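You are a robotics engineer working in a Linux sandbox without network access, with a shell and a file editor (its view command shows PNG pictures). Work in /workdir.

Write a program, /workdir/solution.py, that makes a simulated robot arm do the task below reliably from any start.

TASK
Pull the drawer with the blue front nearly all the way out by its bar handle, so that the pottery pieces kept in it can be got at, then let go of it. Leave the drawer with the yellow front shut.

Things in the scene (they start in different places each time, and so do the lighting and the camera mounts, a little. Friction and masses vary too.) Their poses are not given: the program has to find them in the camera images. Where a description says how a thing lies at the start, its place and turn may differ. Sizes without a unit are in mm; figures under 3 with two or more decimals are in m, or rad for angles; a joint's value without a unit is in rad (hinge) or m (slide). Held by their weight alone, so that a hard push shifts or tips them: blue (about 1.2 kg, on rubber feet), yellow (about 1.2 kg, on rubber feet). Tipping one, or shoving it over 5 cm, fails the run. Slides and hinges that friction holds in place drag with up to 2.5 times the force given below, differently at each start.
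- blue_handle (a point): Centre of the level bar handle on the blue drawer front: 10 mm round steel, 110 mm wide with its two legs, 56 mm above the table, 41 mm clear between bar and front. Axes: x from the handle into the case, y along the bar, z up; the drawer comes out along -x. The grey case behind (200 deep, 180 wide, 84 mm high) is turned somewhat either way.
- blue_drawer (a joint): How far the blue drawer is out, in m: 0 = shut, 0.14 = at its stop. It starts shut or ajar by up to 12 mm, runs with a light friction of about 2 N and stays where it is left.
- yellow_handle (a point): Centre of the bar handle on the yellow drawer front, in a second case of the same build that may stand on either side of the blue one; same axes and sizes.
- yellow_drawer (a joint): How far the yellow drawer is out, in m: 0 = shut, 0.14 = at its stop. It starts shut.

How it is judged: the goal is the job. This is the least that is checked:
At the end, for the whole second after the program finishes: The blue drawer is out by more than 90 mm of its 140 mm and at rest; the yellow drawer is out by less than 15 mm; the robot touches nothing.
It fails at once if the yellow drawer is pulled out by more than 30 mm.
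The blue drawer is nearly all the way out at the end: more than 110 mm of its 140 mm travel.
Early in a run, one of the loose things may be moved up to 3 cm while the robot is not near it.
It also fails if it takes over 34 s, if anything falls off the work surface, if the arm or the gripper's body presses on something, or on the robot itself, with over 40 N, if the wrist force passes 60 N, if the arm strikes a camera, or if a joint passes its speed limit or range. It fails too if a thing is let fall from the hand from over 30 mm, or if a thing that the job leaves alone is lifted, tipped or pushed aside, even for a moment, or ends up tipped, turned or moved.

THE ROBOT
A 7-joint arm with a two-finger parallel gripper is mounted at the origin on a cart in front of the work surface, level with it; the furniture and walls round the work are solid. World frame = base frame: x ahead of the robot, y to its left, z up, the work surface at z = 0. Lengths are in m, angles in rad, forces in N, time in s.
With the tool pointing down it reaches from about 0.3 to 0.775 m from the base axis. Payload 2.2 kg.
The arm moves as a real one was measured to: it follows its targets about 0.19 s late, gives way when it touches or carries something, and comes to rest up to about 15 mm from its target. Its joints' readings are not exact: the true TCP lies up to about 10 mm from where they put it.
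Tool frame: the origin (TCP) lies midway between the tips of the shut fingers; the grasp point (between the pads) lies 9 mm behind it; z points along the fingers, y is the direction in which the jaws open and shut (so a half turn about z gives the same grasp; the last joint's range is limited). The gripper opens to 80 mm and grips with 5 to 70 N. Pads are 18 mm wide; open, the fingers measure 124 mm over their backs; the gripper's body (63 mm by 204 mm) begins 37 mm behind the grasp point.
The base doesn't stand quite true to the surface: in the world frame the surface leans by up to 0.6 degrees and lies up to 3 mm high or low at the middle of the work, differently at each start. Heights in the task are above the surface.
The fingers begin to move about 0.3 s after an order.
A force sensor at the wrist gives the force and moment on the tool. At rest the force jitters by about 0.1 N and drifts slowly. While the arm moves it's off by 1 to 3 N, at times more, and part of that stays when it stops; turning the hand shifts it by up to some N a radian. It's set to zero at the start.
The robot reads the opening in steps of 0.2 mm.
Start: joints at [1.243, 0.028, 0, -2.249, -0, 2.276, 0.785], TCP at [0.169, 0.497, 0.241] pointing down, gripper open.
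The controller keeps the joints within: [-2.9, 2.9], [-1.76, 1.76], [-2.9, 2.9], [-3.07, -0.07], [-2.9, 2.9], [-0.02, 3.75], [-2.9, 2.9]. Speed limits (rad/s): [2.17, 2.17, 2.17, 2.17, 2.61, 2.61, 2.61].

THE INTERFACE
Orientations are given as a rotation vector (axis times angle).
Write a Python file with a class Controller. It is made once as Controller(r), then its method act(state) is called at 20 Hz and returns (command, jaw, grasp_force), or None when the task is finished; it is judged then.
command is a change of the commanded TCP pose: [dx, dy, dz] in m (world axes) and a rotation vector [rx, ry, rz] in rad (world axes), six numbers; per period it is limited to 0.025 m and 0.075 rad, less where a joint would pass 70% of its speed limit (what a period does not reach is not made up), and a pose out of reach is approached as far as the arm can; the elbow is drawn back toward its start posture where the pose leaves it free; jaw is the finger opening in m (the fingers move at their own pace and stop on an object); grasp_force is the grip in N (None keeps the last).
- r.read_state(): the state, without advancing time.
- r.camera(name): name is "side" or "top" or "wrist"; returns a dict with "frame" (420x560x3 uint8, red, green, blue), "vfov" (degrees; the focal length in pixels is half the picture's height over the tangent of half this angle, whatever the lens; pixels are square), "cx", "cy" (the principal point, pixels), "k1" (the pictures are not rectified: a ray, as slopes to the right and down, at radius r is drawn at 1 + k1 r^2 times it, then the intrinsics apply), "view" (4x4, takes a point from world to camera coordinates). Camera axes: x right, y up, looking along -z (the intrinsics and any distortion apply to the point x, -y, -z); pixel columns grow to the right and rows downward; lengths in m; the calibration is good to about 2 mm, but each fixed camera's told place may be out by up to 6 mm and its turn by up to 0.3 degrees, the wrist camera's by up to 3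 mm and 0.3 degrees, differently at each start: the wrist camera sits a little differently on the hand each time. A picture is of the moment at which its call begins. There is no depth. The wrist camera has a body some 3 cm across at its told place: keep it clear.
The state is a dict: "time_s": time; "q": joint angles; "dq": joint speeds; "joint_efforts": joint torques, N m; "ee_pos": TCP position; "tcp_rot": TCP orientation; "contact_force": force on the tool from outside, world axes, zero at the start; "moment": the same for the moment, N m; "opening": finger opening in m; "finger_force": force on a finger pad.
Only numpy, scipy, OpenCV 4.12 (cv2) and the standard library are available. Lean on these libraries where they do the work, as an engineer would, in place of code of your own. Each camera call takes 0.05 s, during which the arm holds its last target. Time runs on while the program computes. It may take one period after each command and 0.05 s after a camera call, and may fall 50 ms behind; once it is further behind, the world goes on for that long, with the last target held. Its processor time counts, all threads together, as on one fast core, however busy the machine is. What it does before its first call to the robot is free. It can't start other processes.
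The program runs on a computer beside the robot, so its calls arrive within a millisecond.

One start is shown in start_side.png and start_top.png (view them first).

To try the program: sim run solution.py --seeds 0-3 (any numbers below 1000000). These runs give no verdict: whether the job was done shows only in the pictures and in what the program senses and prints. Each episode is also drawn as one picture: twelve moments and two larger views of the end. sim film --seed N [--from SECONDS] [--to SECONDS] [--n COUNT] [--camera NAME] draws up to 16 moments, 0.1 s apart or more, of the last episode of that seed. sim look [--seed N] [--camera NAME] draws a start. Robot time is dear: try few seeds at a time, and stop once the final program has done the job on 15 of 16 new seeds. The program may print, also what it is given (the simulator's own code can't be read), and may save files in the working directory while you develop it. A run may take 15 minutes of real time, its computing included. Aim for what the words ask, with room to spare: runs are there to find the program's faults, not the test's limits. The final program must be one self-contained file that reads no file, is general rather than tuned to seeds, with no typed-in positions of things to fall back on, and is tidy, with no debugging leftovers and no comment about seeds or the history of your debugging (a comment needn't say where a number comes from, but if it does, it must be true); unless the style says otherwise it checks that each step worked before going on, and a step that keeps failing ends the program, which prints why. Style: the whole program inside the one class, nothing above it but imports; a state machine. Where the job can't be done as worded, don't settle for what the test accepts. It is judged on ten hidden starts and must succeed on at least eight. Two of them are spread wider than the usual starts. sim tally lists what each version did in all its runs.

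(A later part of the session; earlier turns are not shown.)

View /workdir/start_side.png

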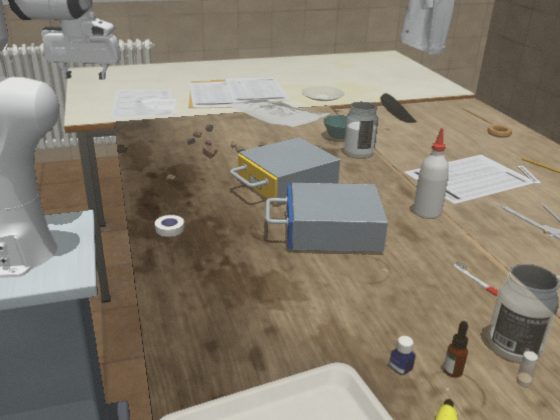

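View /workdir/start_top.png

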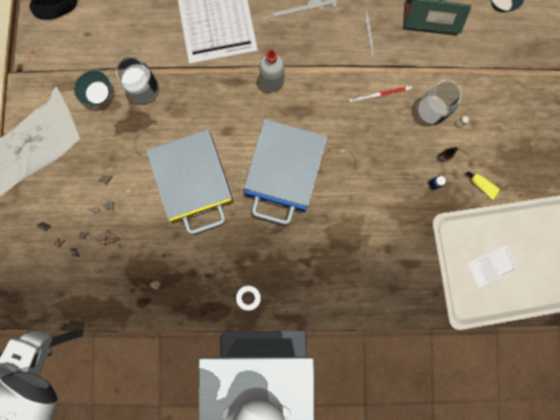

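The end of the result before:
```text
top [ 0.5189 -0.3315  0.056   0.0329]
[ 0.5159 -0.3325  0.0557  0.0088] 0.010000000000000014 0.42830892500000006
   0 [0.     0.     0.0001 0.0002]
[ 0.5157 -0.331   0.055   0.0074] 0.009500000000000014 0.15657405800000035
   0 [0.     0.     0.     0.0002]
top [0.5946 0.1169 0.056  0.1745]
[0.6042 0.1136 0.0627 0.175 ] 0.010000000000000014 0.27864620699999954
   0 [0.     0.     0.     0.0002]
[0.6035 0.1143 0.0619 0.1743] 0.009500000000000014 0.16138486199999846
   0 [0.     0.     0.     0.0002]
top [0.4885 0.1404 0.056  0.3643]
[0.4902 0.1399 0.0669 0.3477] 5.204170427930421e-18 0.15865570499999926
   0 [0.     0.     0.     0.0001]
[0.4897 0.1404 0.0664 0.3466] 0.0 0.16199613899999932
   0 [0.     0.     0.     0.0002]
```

```bash
cd /workdir; sim run dbg.py --seeds 6-7
```

```text
seed 6: ran (19.9 s, 0.2 s of it while the program computed)
  peaks (forces smoothed over 0.04 s; joint_speed as a share of its limit): {'wrist_N': 4.63, 'joint_speed': 0.67}
  printed:
    0.3 survey h=[0.4878 0.1402 0.056  0.3639] out=0.0000 op=0.0803
    4.5 align h=[0.4904 0.1401 0.067  0.3452] out=0.0000 op=0.0800
    6.2 descend h=[0.4904 0.1401 0.067  0.3452] out=0.0000 op=0.0361
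    10.4 pull h=[0.4904 0.1401 0.067  0.3452] out=0.0000 op=0.0094
    15.4 survey h=[0.3635 0.0942 0.0628 0.3452] out=0.0000 op=0.0361
    Done: the blue drawer is out 126 mm and let go.
    18.5 finish h=[0.3682 0.0961 0.067  0.3419] out=0.1255 op=0.0800
    descend [-0.9 -1.  -1. ] [0.8 0.5 1.4]; grip [-0.  -0.1 -0.9] [0.6 0.6 0.2]; pull [ 0.5 -1.2 -3.3] [ 5.4  1.6 -0.9]; rise [-1.2 -0.3 -0.9] [1.  1.3 0.8]; 
seed 7: ran (21.14 s, 0.39 s of it while the program computed)
  peaks (forces smoothed over 0.04 s; joint_speed as a share of its limit): {'wrist_N': 4.14, 'joint_speed': 0.71}
  printed:
    0.3 survey h=[ 0.4632 -0.1562  0.056  -0.2054] out=0.0000 op=0.0803
    5.7 align h=[ 0.4618 -0.1592  0.0626 -0.2221] out=0.0000 op=0.0800
    7.8 descend h=[ 0.4618 -0.1592  0.0626 -0.2221] out=0.0000 op=0.0361
    12.0 pull h=[ 0.4618 -0.1592  0.0626 -0.2221] out=0.0000 op=0.0094
    18.4 survey h=[ 0.3324 -0.1299  0.0585 -0.2221] out=0.0000 op=0.0361
    Done: the blue drawer is out 131 mm and let go.
    19.8 finish h=[ 0.3325 -0.1302  0.0581 -0.2271] out=0.1310 op=0.0800
    descend [-1.4 -1.  -1. ] [0.8 0.8 0.9]; grip [-0.2 -0.5 -2.4] [2.3 0.1 0.5]; pull [ 1.5 -2.2 -4.6] [ 4.1  0.4 -0.6]; rise [-1.9 -1.1 -1. ] [0.6 0.5 1.5]; 
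seed 6 drawn, picture: /workdir/pics/film_6_6.png
seed 7 drawn, picture: /workdir/pics/film_6_7.png
2 run
```

View /workdir/pics/film_6_7.png

```bash
cd /workdir; cat > t4.py <<'E'
import pickle,sys,numpy as np,cv2
from scipy.spatial.transform import Rotation as R
np.set_printoptions(suppress=True,linewidth=200)
I=[]
for i in sys.argv[1:]:
    sh,log=pickle.load(open(f'd/r{i}.pkl','rb'))
    for n,st,ref,f,h in log[::5]:
        if h is None or st['time_s']<3: continue
        T=R.from_euler('z',-h[3])
        print(f"{st['time_s']:.2f} {n:8}",(T.apply(st['ee_pos']-h[:3])*1e3).round(1),(T.apply(ref-st['ee_pos'])*1e3).round(1),f.round(1),round(abs(st['dq']).max(),2),st['q'][[3,5]].round(2),round(st['opening'],3))
    I.append(np.hstack([c['frame'] for n,c in sh[-3:]]))
cv2.imwrite('m.png',np.vstack(I)[...,::-1])
E
ls d; python3 t4.py 4 5
```

View /workdir/m.png

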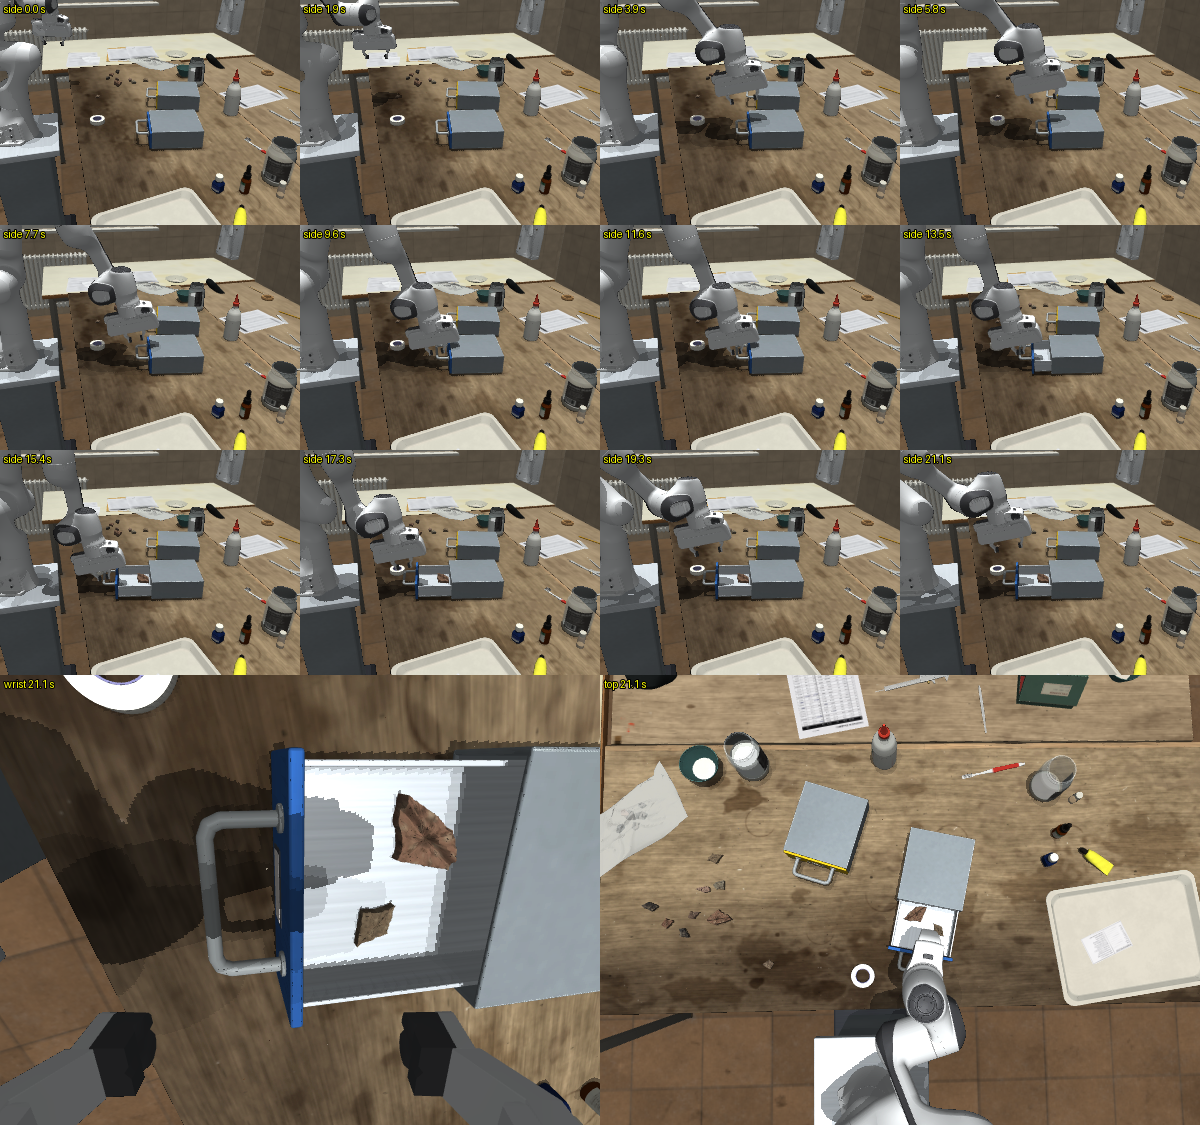

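```text
h1.pkl
h2.pkl
h3.pkl
p0.pkl
r4.pkl
r5.pkl
3.10 survey   [ 27.2   3.  117.5] [-2.2 -3.   2.5] [0.  0.4 0.1] 0.13 [-2.42  2.74] 0.08
3.35 survey   [ 27.4   0.6 117.3] [-2.4 -0.6  2.7] [-0.   0.2  0.3] 0.12 [-2.42  2.74] 0.08
3.60 survey   [ 27.4  -0.1 117. ] [-2.4  0.1  3. ] [-0.2 -0.1  0.1] 0.1 [-2.42  2.74] 0.08
3.85 survey   [ 27.5   0.  116.8] [-2.5 -0.   3.2] [-0.4  0.1 -0.3] 0.09 [-2.42  2.74] 0.08
4.10 survey   [ 27.8   0.3 117.7] [-2.8 -0.3  2.3] [-0.4 -0.1 -0. ] 0.08 [-2.42  2.74] 0.08
4.35 survey   [ 28.4   0.4 119.5] [-3.4 -0.4  0.5] [-0.2  0.4  0.1] 0.07 [-2.42  2.74] 0.08
4.65 align    [ 26.3   1.4 109.5] [-4.3 -0.  -2.2] [-0.7 -0.   0.2] 0.06 [-2.42  2.74] 0.08
4.90 align    [ 23.9   1.  107.4] [ -7.6   0.  -15. ] [ 0.1  0.8 -0.3] 0.07 [-2.43  2.74] 0.08
5.15 align    [14.1  0.7 96.8] [ -6.1  -0.2 -26.1] [ 0.3  0.1 -0.1] 0.23 [-2.46  2.78] 0.059
5.40 align    [ 3.6 -0.  76.4] [ -2.2   0.1 -22.9] [ 0.1 -0.9 -0.2] 0.27 [-2.5   2.84] 0.037
5.65 align    [-1.4 -0.6 56. ] [ 1.4  0.6 -6. ] [-0.   0.7  0.1] 0.15 [-2.52  2.9 ] 0.036
5.90 align    [-2.  -0.6 49.2] [2.  0.6 0.8] [-0.2  0.2 -0.1] 0.07 [-2.52  2.91] 0.036
6.15 descend  [-1.6 -0.3 49.3] [1.6 0.3 0.4] [0. 0. 0.] 0.06 [-2.52  2.92] 0.036
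6.54 descend  [-1.3 -0.  49.3] [ 1.5  0.  -8.5] [-0.3 -0.2 -0. ] 0.05 [-2.52  2.92] 0.036
6.79 descend  [-1.2  0.5 43.3] [  1.7  -0.5 -19.1] [ 0.3 -0.5  1.4] 0.14 [-2.52  2.94] 0.036
7.04 descend  [-2.2  0.9 26. ] [  2.9  -0.9 -19.7] [-0.9  0.4  1.1] 0.23 [-2.51  2.98] 0.036
7.29 descend  [-0.9  0.7  6.7] [  1.8  -0.7 -13.1] [ 0.1 -0.3  0.9] 0.22 [-2.5   3.02] 0.036
7.54 descend  [ 1.1  0.5 -7.2] [-0.1 -0.5 -1.8] [ 0.  -0.6 -0.8] 0.12 [-2.48  3.05] 0.036
7.79 descend  [  2.5   0.3 -10.5] [-1.5 -0.3  1.5] [-0.  -0.2  0.3] 0.02 [-2.48  3.06] 0.036
8.04 descend  [  3.    0.3 -10.2] [-2.  -0.3  1.2] [ 0.1 -0.2  0.2] 0.01 [-2.48  3.06] 0.036
8.29 descend  [  3.1   0.2 -10.1] [-2.1 -0.2  1.1] [-0.1 -0.2  0.1] 0.0 [-2.48  3.06] 0.036
8.54 descend  [  3.1   0.2 -10.1] [-2.1 -0.2  1.1] [-0.  -0.   0.3] 0.03 [-2.48  3.06] 0.036
8.79 descend  [  3.1  -0.  -10.1] [-2.1  0.   1.1] [0.  0.  0.2] 0.02 [-2.48  3.06] 0.036
9.04 descend  [  3.2  -0.3 -10.1] [-2.2  0.3  1.1] [ 0.1 -0.1  0.3] 0.02 [-2.48  3.06] 0.036
9.29 descend  [  3.2  -0.4 -10.1] [-2.2  0.4  1.1] [-0.  -0.4 -0. ] 0.01 [-2.48  3.06] 0.036
9.54 grip     [  2.8  -0.6 -10.3] [-1.8  0.6  1.3] [0. 0. 0.] 0.01 [-2.48  3.06] 0.036
9.79 grip     [  2.1  -0.7 -10.7] [-1.1  0.7  1.7] [ 0.2 -0.1  0.2] 0.02 [-2.48  3.06] 0.036
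10.04 grip     [  1.8  -0.5 -10.9] [-0.8  0.5  1.9] [ 0.2  0.4 -0.1] 0.03 [-2.48  3.06] 0.02
10.29 grip     [  1.7  -0.4 -10.9] [-0.7  0.4  1.9] [ 0.6  0.1 -0.7] 0.02 [-2.48  3.06] 0.009
10.54 pull     [  1.7  -0.4 -10.9] [-1.9  0.4  1.9] [ 0.8  0.3 -1.2] 0.01 [-2.48  3.06] 0.009
10.79 pull     [  1.6  -0.4 -10.9] [-8.8  0.4  1.4] [ 3.1 -0.1 -3.2] 0.04 [-2.48  3.06] 0.009
11.04 pull     [ -2.6  -0.4 -10.9] [-16.5   0.4   1. ] [ 3.3  0.2 -1.7] 0.12 [-2.5   3.08] 0.009
11.29 pull     [-15.6  -0.5 -11. ] [-19.1   0.5   0.4] [ 2.9 -0.5 -2.3] 0.2 [-2.54  3.1 ] 0.009
11.54 pull     [-33.1  -0.1 -11. ] [-19.3   0.1  -0. ] [ 4.3  0.4 -1.9] 0.23 [-2.59  3.12] 0.009
11.79 pull     [-52.2   0.9 -11.1] [-18.7  -0.9  -0.6] [ 4.1 -0.7 -2.1] 0.24 [-2.65  3.15] 0.009
12.04 pull     [-71.1   1.  -11.2] [-17.8  -1.   -1.1] [ 3.2  0.4 -2.7] 0.23 [-2.71  3.18] 0.009
12.29 pull     [-89.2   1.  -11.2] [-15.8  -1.   -1.5] [ 3.6 -1.  -2.2] 0.21 [-2.76  3.21] 0.009
12.54 pull     [-105.2    1.   -11.3] [-12.6  -1.   -1.7] [ 3.5  0.4 -1.7] 0.17 [-2.81  3.24] 0.009
12.79 pull     [-117.9    1.   -11.4] [-7.9 -1.  -1.8] [ 2.4  1.2 -1.5] 0.13 [-2.85  3.26] 0.009
13.04 pull     [-126.1    0.4  -11.4] [-1.9 -0.4 -2. ] [ 3.   0.5 -2.2] 0.06 [-2.87  3.27] 0.009
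13.29 pull     [-128.3    0.3  -11.4] [ 0.3 -0.3 -2. ] [ 3.3  0.7 -1.1] 0.0 [-2.88  3.28] 0.009
13.54 release  [-128.3    0.3  -11.4] [-0. -0.  0.] [ 3.3  0.7 -1.1] 0.0 [-2.88  3.28] 0.009
13.79 release  [-129.9    0.2  -12. ] [1.6 0.1 0.6] [ 0.4 -0.4  0.5] 0.06 [-2.88  3.28] 0.016
14.04 rise     [ 1.  -0.  -8.9] [5.6 0.6 3.3] [-0.  -0.  -0.2] 0.01 [-2.89  3.28] 0.035
14.29 rise     [ 3.1 -0.1 -6.1] [ 3.5  0.6 15.4] [-0.2  0.4  0.1] 0.1 [-2.89  3.28] 0.036
14.54 rise     [9.4 3.7 7.4] [-2.8 -3.2 23.6] [0.3 0.3 0. ] 1.06 [-2.89  3.25] 0.036
14.79 rise     [11.   2.6 24.3] [-4.5 -2.1 23.8] [ 0.2  0.9 -0.2] 1.43 [-2.9   3.19] 0.036
15.04 rise     [ 6.1 -2.6 38.5] [ 0.4  3.1 13.2] [-0.8  0.   0.8] 0.35 [-2.9  3.1] 0.036
15.29 rise     [ 6.5 -2.1 49.7] [0.1 2.7 2.1] [-0.1  0.1 -0. ] 0.12 [-2.9   3.04] 0.036
15.54 survey   [ 6.3 -0.1 52.3] [1.4 0.6 3.6] [-0.   0.2 -0.1] 0.03 [-2.9   3.03] 0.036
15.79 survey   [ 5.   1.5 54.5] [ 8.  -1.1 21.2] [-0.2 -0.2 -0. ] 0.2 [-2.9   3.01] 0.038
16.04 survey   [10.2  0.3 71.9] [ 9.6 -0.2 28.9] [-1.1  0.6  0.5] 0.42 [-2.88  2.92] 0.062
16.29 survey   [19.9 -0.9 99.5] [ 4.6  1.  18.6] [-1.  -1.3 -0.8] 0.36 [-2.85  2.82] 0.08
16.54 survey   [ 24.7  -0.8 119.2] [0.3 0.8 0.8] [ 0.2 -0.1  0.6] 0.14 [-2.84  2.76] 0.08
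16.79 survey   [ 24.9   0.2 122.9] [ 0.1 -0.2 -2.9] [ 0.2 -0.2 -0.2] 0.11 [-2.84  2.75] 0.08
17.04 survey   [ 24.8  -0.2 124. ] [ 0.2  0.2 -4. ] [-0.2 -0.4 -0.5] 0.09 [-2.84  2.74] 0.08
17.29 survey   [ 24.7  -0.2 124.2] [ 0.3  0.2 -4.2] [-0.3  0.5 -0.3] 0.1 [-2.84  2.74] 0.08
17.54 survey   [ 24.    0.2 122.2] [ 1.  -0.2 -2.2] [ 0.3 -0.  -0.4] 0.09 [-2.84  2.74] 0.08
17.79 survey   [ 23.4   0.4 120.5] [ 1.6 -0.4 -0.5] [ 0.1  0.3 -0.2] 0.09 [-2.84  2.74] 0.08
18.04 survey   [ 23.2   0.5 120. ] [ 1.8 -0.5  0. ] [ 0.1  0.2 -0.3] 0.09 [-2.84  2.74] 0.08
18.29 survey   [ 23.2   0.6 120.1] [ 1.8 -0.6 -0.1] [ 0.1  0.2 -0.1] 0.08 [-2.84  2.74] 0.08
3.21 survey   [-33.8  70.1 129.9] [ 38.4 -43.7  -7. ] [ 1.5 -1.9 -0.4] 1.13 [-2.67  2.72] 0.08
3.46 survey   [  2.5  30.1 123.1] [ 19.5 -26.2  -2.6] [-0.7 -0.3  0.4] 0.82 [-2.57  2.75] 0.08
3.71 survey   [ 23.2   4.2 118. ] [ 1.8 -4.2  2. ] [ 1.2 -0.6 -0.2] 0.35 [-2.5   2.75] 0.08
3.96 survey   [ 27.8  -0.5 115.6] [-2.8  0.5  4.4] [-0.1 -0.3  0.1] 0.24 [-2.48  2.75] 0.08
4.21 survey   [ 28.1  -0.5 114.7] [-3.1  0.5  5.3] [-0.3 -0.4 -0.2] 0.22 [-2.48  2.75] 0.08
4.46 survey   [ 28.3  -1.2 114.7] [-3.3  1.2  5.3] [ 0.2  0.2 -0.2] 0.2 [-2.48  2.75] 0.08
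4.71 survey   [ 29.3  -1.  117.8] [-4.3  1.   2.2] [0.2 0.  0.4] 0.18 [-2.48  2.75] 0.08
4.96 survey   [ 30.   -0.6 120.4] [-5.   0.6 -0.4] [-0.  -0.1  0.5] 0.16 [-2.48  2.75] 0.08
5.21 survey   [ 28.5   0.1 120.4] [-3.5 -0.1 -0.4] [ 0.1 -0.2  0.1] 0.14 [-2.48  2.75] 0.08
5.46 survey   [ 26.5   0.7 119.9] [-1.5 -0.7  0.1] [0.2 0.2 0. ] 0.13 [-2.49  2.75] 0.08
5.71 align    [ 26.3   4.6 113.3] [-0.7 -1.1 -0.4] [ 0.  -0.1 -0.1] 0.12 [-2.49  2.75] 0.08
6.24 align    [ 25.    4.3 112.6] [ -4.8  -1.5 -12.9] [-0.3  0.5  0.5] 0.09 [-2.5   2.75] 0.08
6.49 align    [ 16.9   3.6 104.1] [ -6.   -2.1 -27.1] [-0.1  0.9  1.3] 0.23 [-2.52  2.78] 0.064
6.74 align    [ 6.2  1.9 83. ] [ -3.5  -1.5 -26.4] [-1.5 -1.6  0.6] 0.32 [-2.56  2.85] 0.04
6.99 align    [-0.2  1.1 59.1] [ 0.2 -1.1 -9.1] [-0.4 -0.6  0.5] 0.19 [-2.58  2.92] 0.036
7.24 align    [-1.6  0.  48.8] [ 1.6 -0.   1.2] [-0.3  0.1  0.4] 0.11 [-2.58  2.95] 0.036
7.49 align    [-1.2 -0.3 48.6] [1.2 0.3 1.4] [-0.   0.3  0.3] 0.08 [-2.58  2.95] 0.036
7.74 align    [-0.9 -0.1 48.6] [0.9 0.1 1.4] [-0.   0.3  0.2] 0.06 [-2.58  2.95] 0.036
8.04 descend  [-0.8  0.1 48.6] [ 0.9 -0.1 -5.2] [-0.  -0.1  0. ] 0.05 [-2.58  2.95] 0.036
8.29 descend  [-0.2  0.5 46.3] [  0.6  -0.5 -18.5] [ 0.4 -0.9 -0.2] 0.11 [-2.58  2.96] 0.036
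8.54 descend  [-1.7  0.5 31.4] [  2.4  -0.5 -21.8] [-1.4  0.2 -0.2] 0.23 [-2.58  3.01] 0.036
8.79 descend  [-1.8  0.1 11.1] [  2.7  -0.1 -15.7] [-0.8 -1.  -0.1] 0.25 [-2.57  3.05] 0.036
9.04 descend  [ 0.3 -0.4 -5. ] [ 0.7  0.4 -4. ] [ 0.1 -0.  -0.4] 0.16 [-2.55  3.09] 0.036
9.29 descend  [  2.1  -0.5 -10.8] [-1.1  0.5  1.8] [-0.2 -0.5 -0.7] 0.04 [-2.54  3.1 ] 0.036
9.54 descend  [  2.9  -0.3 -10.4] [-1.9  0.3  1.4] [-0.4 -0.2 -0.2] 0.02 [-2.54  3.1 ] 0.036
9.79 descend  [  3.   -0.2 -10.3] [-2.   0.2  1.3] [-0.4 -0.2 -0.2] 0.01 [-2.54  3.1 ] 0.036
10.04 descend  [  3.1  -0.5 -10.3] [-2.1  0.5  1.3] [-0.3 -0.  -0.2] 0.04 [-2.54  3.1 ] 0.036
10.29 descend  [  3.2  -0.9 -10.2] [-2.2  0.9  1.2] [-0.4  0.  -0.4] 0.04 [-2.54  3.1 ] 0.036
10.54 descend  [  3.4  -0.7 -10.2] [-2.4  0.7  1.2] [-0.3 -0.2 -0. ] 0.05 [-2.54  3.1 ] 0.036
10.79 descend  [  3.4  -0.4 -10.2] [-2.4  0.4  1.2] [-0.3 -0.2 -0.2] 0.04 [-2.54  3.1 ] 0.036
11.04 descend  [  2.6  -0.4 -10.7] [-1.6  0.4  1.7] [-0.1  0.4 -0.3] 0.03 [-2.54  3.1 ] 0.036
11.29 grip     [  2.   -0.2 -11. ] [-1.   0.2  2. ] [-0.  -0.3  0.2] 0.03 [-2.54  3.1 ] 0.036
11.54 grip     [  1.7  -0.1 -11.1] [-0.7  0.1  2.1] [ 0.2 -0.4  0.2] 0.03 [-2.54  3.1 ] 0.025
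11.79 grip     [  2.   -0.1 -10.4] [-0.8  0.1  1.2] [ 1.9 -0.5 -2.4] 0.03 [-2.54  3.11] 0.009
12.04 pull     [  2.   -0.1 -10.4] [-1.3  0.1  0.9] [ 1.6 -0.4 -2.1] 0.03 [-2.54  3.11] 0.009
12.29 pull     [  1.9  -0.1 -10.5] [-7.   0.1  0.7] [ 2.6 -0.5 -1.7] 0.03 [-2.55  3.11] 0.009
12.54 pull     [ -2.1  -0.1 -10.6] [-14.    0.1   0.7] [ 2.6 -0.7 -1.9] 0.1 [-2.56  3.12] 0.009
12.79 pull     [-13.8  -0.2 -10.7] [-17.3   0.2   0.6] [ 2.2 -0.7 -1.3] 0.18 [-2.59  3.13] 0.009
13.04 pull     [-30.1  -0.3 -10.9] [-18.3   0.3   0.7] [ 2.6 -1.5 -2.4] 0.22 [-2.64  3.16] 0.009
13.29 pull     [-48.6  -0.4 -11.1] [-18.3   0.4   0.3] [ 4.  -1.3 -2.9] 0.23 [-2.7   3.19] 0.009
13.54 pull     [-67.6   0.2 -11.3] [-17.6  -0.4  -0.6] [ 2.9 -1.7 -4.6] 0.22 [-2.76  3.22] 0.009
13.79 pull     [-85.8   0.1 -11.6] [-15.9  -0.4  -1.3] [ 3.  -0.7 -1.7] 0.21 [-2.81  3.25] 0.009
14.04 pull     [-102.2    0.   -11.8] [-13.1  -0.3  -2.1] [ 2.  -1.4 -2.6] 0.18 [-2.86  3.28] 0.009
14.29 pull     [-115.4   -0.   -12. ] [-8.9 -0.2 -1.9] [ 1.9 -0.4 -0.9] 0.13 [-2.9  3.3] 0.009
14.54 pull     [-124.5   -0.1  -12.1] [-3.2 -0.2 -1.9] [ 2.1 -0.1 -1.6] 0.07 [-2.92  3.32] 0.009
14.79 pull     [-127.9   -0.1  -12.2] [ 0.2 -0.1 -1.8] [ 1.8 -0.2 -0.8] 0.01 [-2.93  3.33] 0.009
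15.04 release  [-128.    -0.1  -12.2] [ 0.  -0.  -0.3] [ 2.1 -0.4 -0.9] 0.0 [-2.94  3.33] 0.009
15.29 release  [-128.2   -0.1  -12.3] [ 0.2 -0.   0.1] [ 1.  -0.7  0.5] 0.02 [-2.94  3.33] 0.012
15.54 rise     [ 1. -0. -9.] [ 3.6 -0.1  1.3] [-0.6 -0.3  0.4] 0.01 [-2.94  3.33] 0.034
15.79 rise     [ 2.1  0.1 -7.6] [ 2.6 -0.2 12.3] [ 0.6 -0.5 -0. ] 0.1 [-2.94  3.33] 0.036
16.04 rise     [8.2 5.  3.8] [-3.5 -5.1 22.1] [-0.8 -0.3  1.5] 0.94 [-2.95  3.31] 0.036
16.29 rise     [10.4  6.9 20.1] [-5.8 -7.  24.7] [-0.1 -0.5 -0.2] 1.55 [-2.95  3.25] 0.036
16.54 rise     [ 5.9  6.  25.6] [-1.3 -6.1 25.3] [0.5 0.4 0.3] 1.52 [-2.95  3.22] 0.036
16.79 rise     [ 1.5  6.  29.6] [ 3.1 -6.1 21.3] [ 0.5 -0.5  0.1] 1.51 [-2.95  3.18] 0.036
17.04 rise     [-1.9  1.1 33.8] [ 6.5 -1.2 17.1] [-0.5 -0.1  0.1] 1.04 [-2.93  3.11] 0.036
17.29 rise     [ 1.7 -2.9 41.7] [3.  2.7 9.2] [ 0.5 -0.9  1.2] 0.3 [-2.9   3.03] 0.036
17.54 rise     [ 5.8 -1.2 48.7] [-1.1  1.   2.2] [-0.2  0.1  0.1] 0.19 [-2.89  2.98] 0.036
17.79 rise     [ 6.1  0.7 51.4] [-1.4 -0.9 -0.5] [-0.1  0.  -0.2] 0.1 [-2.89  2.95] 0.036
18.04 rise     [ 5.5  1.6 52. ] [-0.8 -1.7 -1.1] [-0.1 -0.4  0.5] 0.08 [-2.89  2.94] 0.036
18.29 rise     [ 5.2  1.5 52. ] [-0.5 -1.7 -1.1] [-0.4 -0.5  0.2] 0.06 [-2.89  2.94] 0.036
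18.54 survey   [ 5.1  1.1 52. ] [ 1.6 -1.2  6. ] [-0.4 -0.2  0.4] 0.05 [-2.88  2.93] 0.036
18.79 survey   [ 6.3 -0.9 55.9] [ 7.   0.8 24.3] [-0.   0.2 -0.3] 0.42 [-2.88  2.87] 0.042
19.04 survey   [14.  -1.2 75.6] [ 6.6  1.1 29.4] [ 0.5 -0.1 -0.7] 0.55 [-2.86  2.75] 0.067
19.29 survey   [ 23.1  -1.4 102.7] [ 1.7  1.4 16.8] [ 0.2 -1.5  0. ] 0.44 [-2.84  2.62] 0.08
19.54 survey   [ 26.6  -0.3 119.7] [-1.6  0.3  0.3] [-0.4 -0.3  0.1] 0.18 [-2.83  2.55] 0.08
19.79 finish   [ 25.4   0.4 122.3] [-0.5  0.  -1.9] [-0.4 -0.4  0.1] 0.05 [-2.83  2.53] 0.08
```

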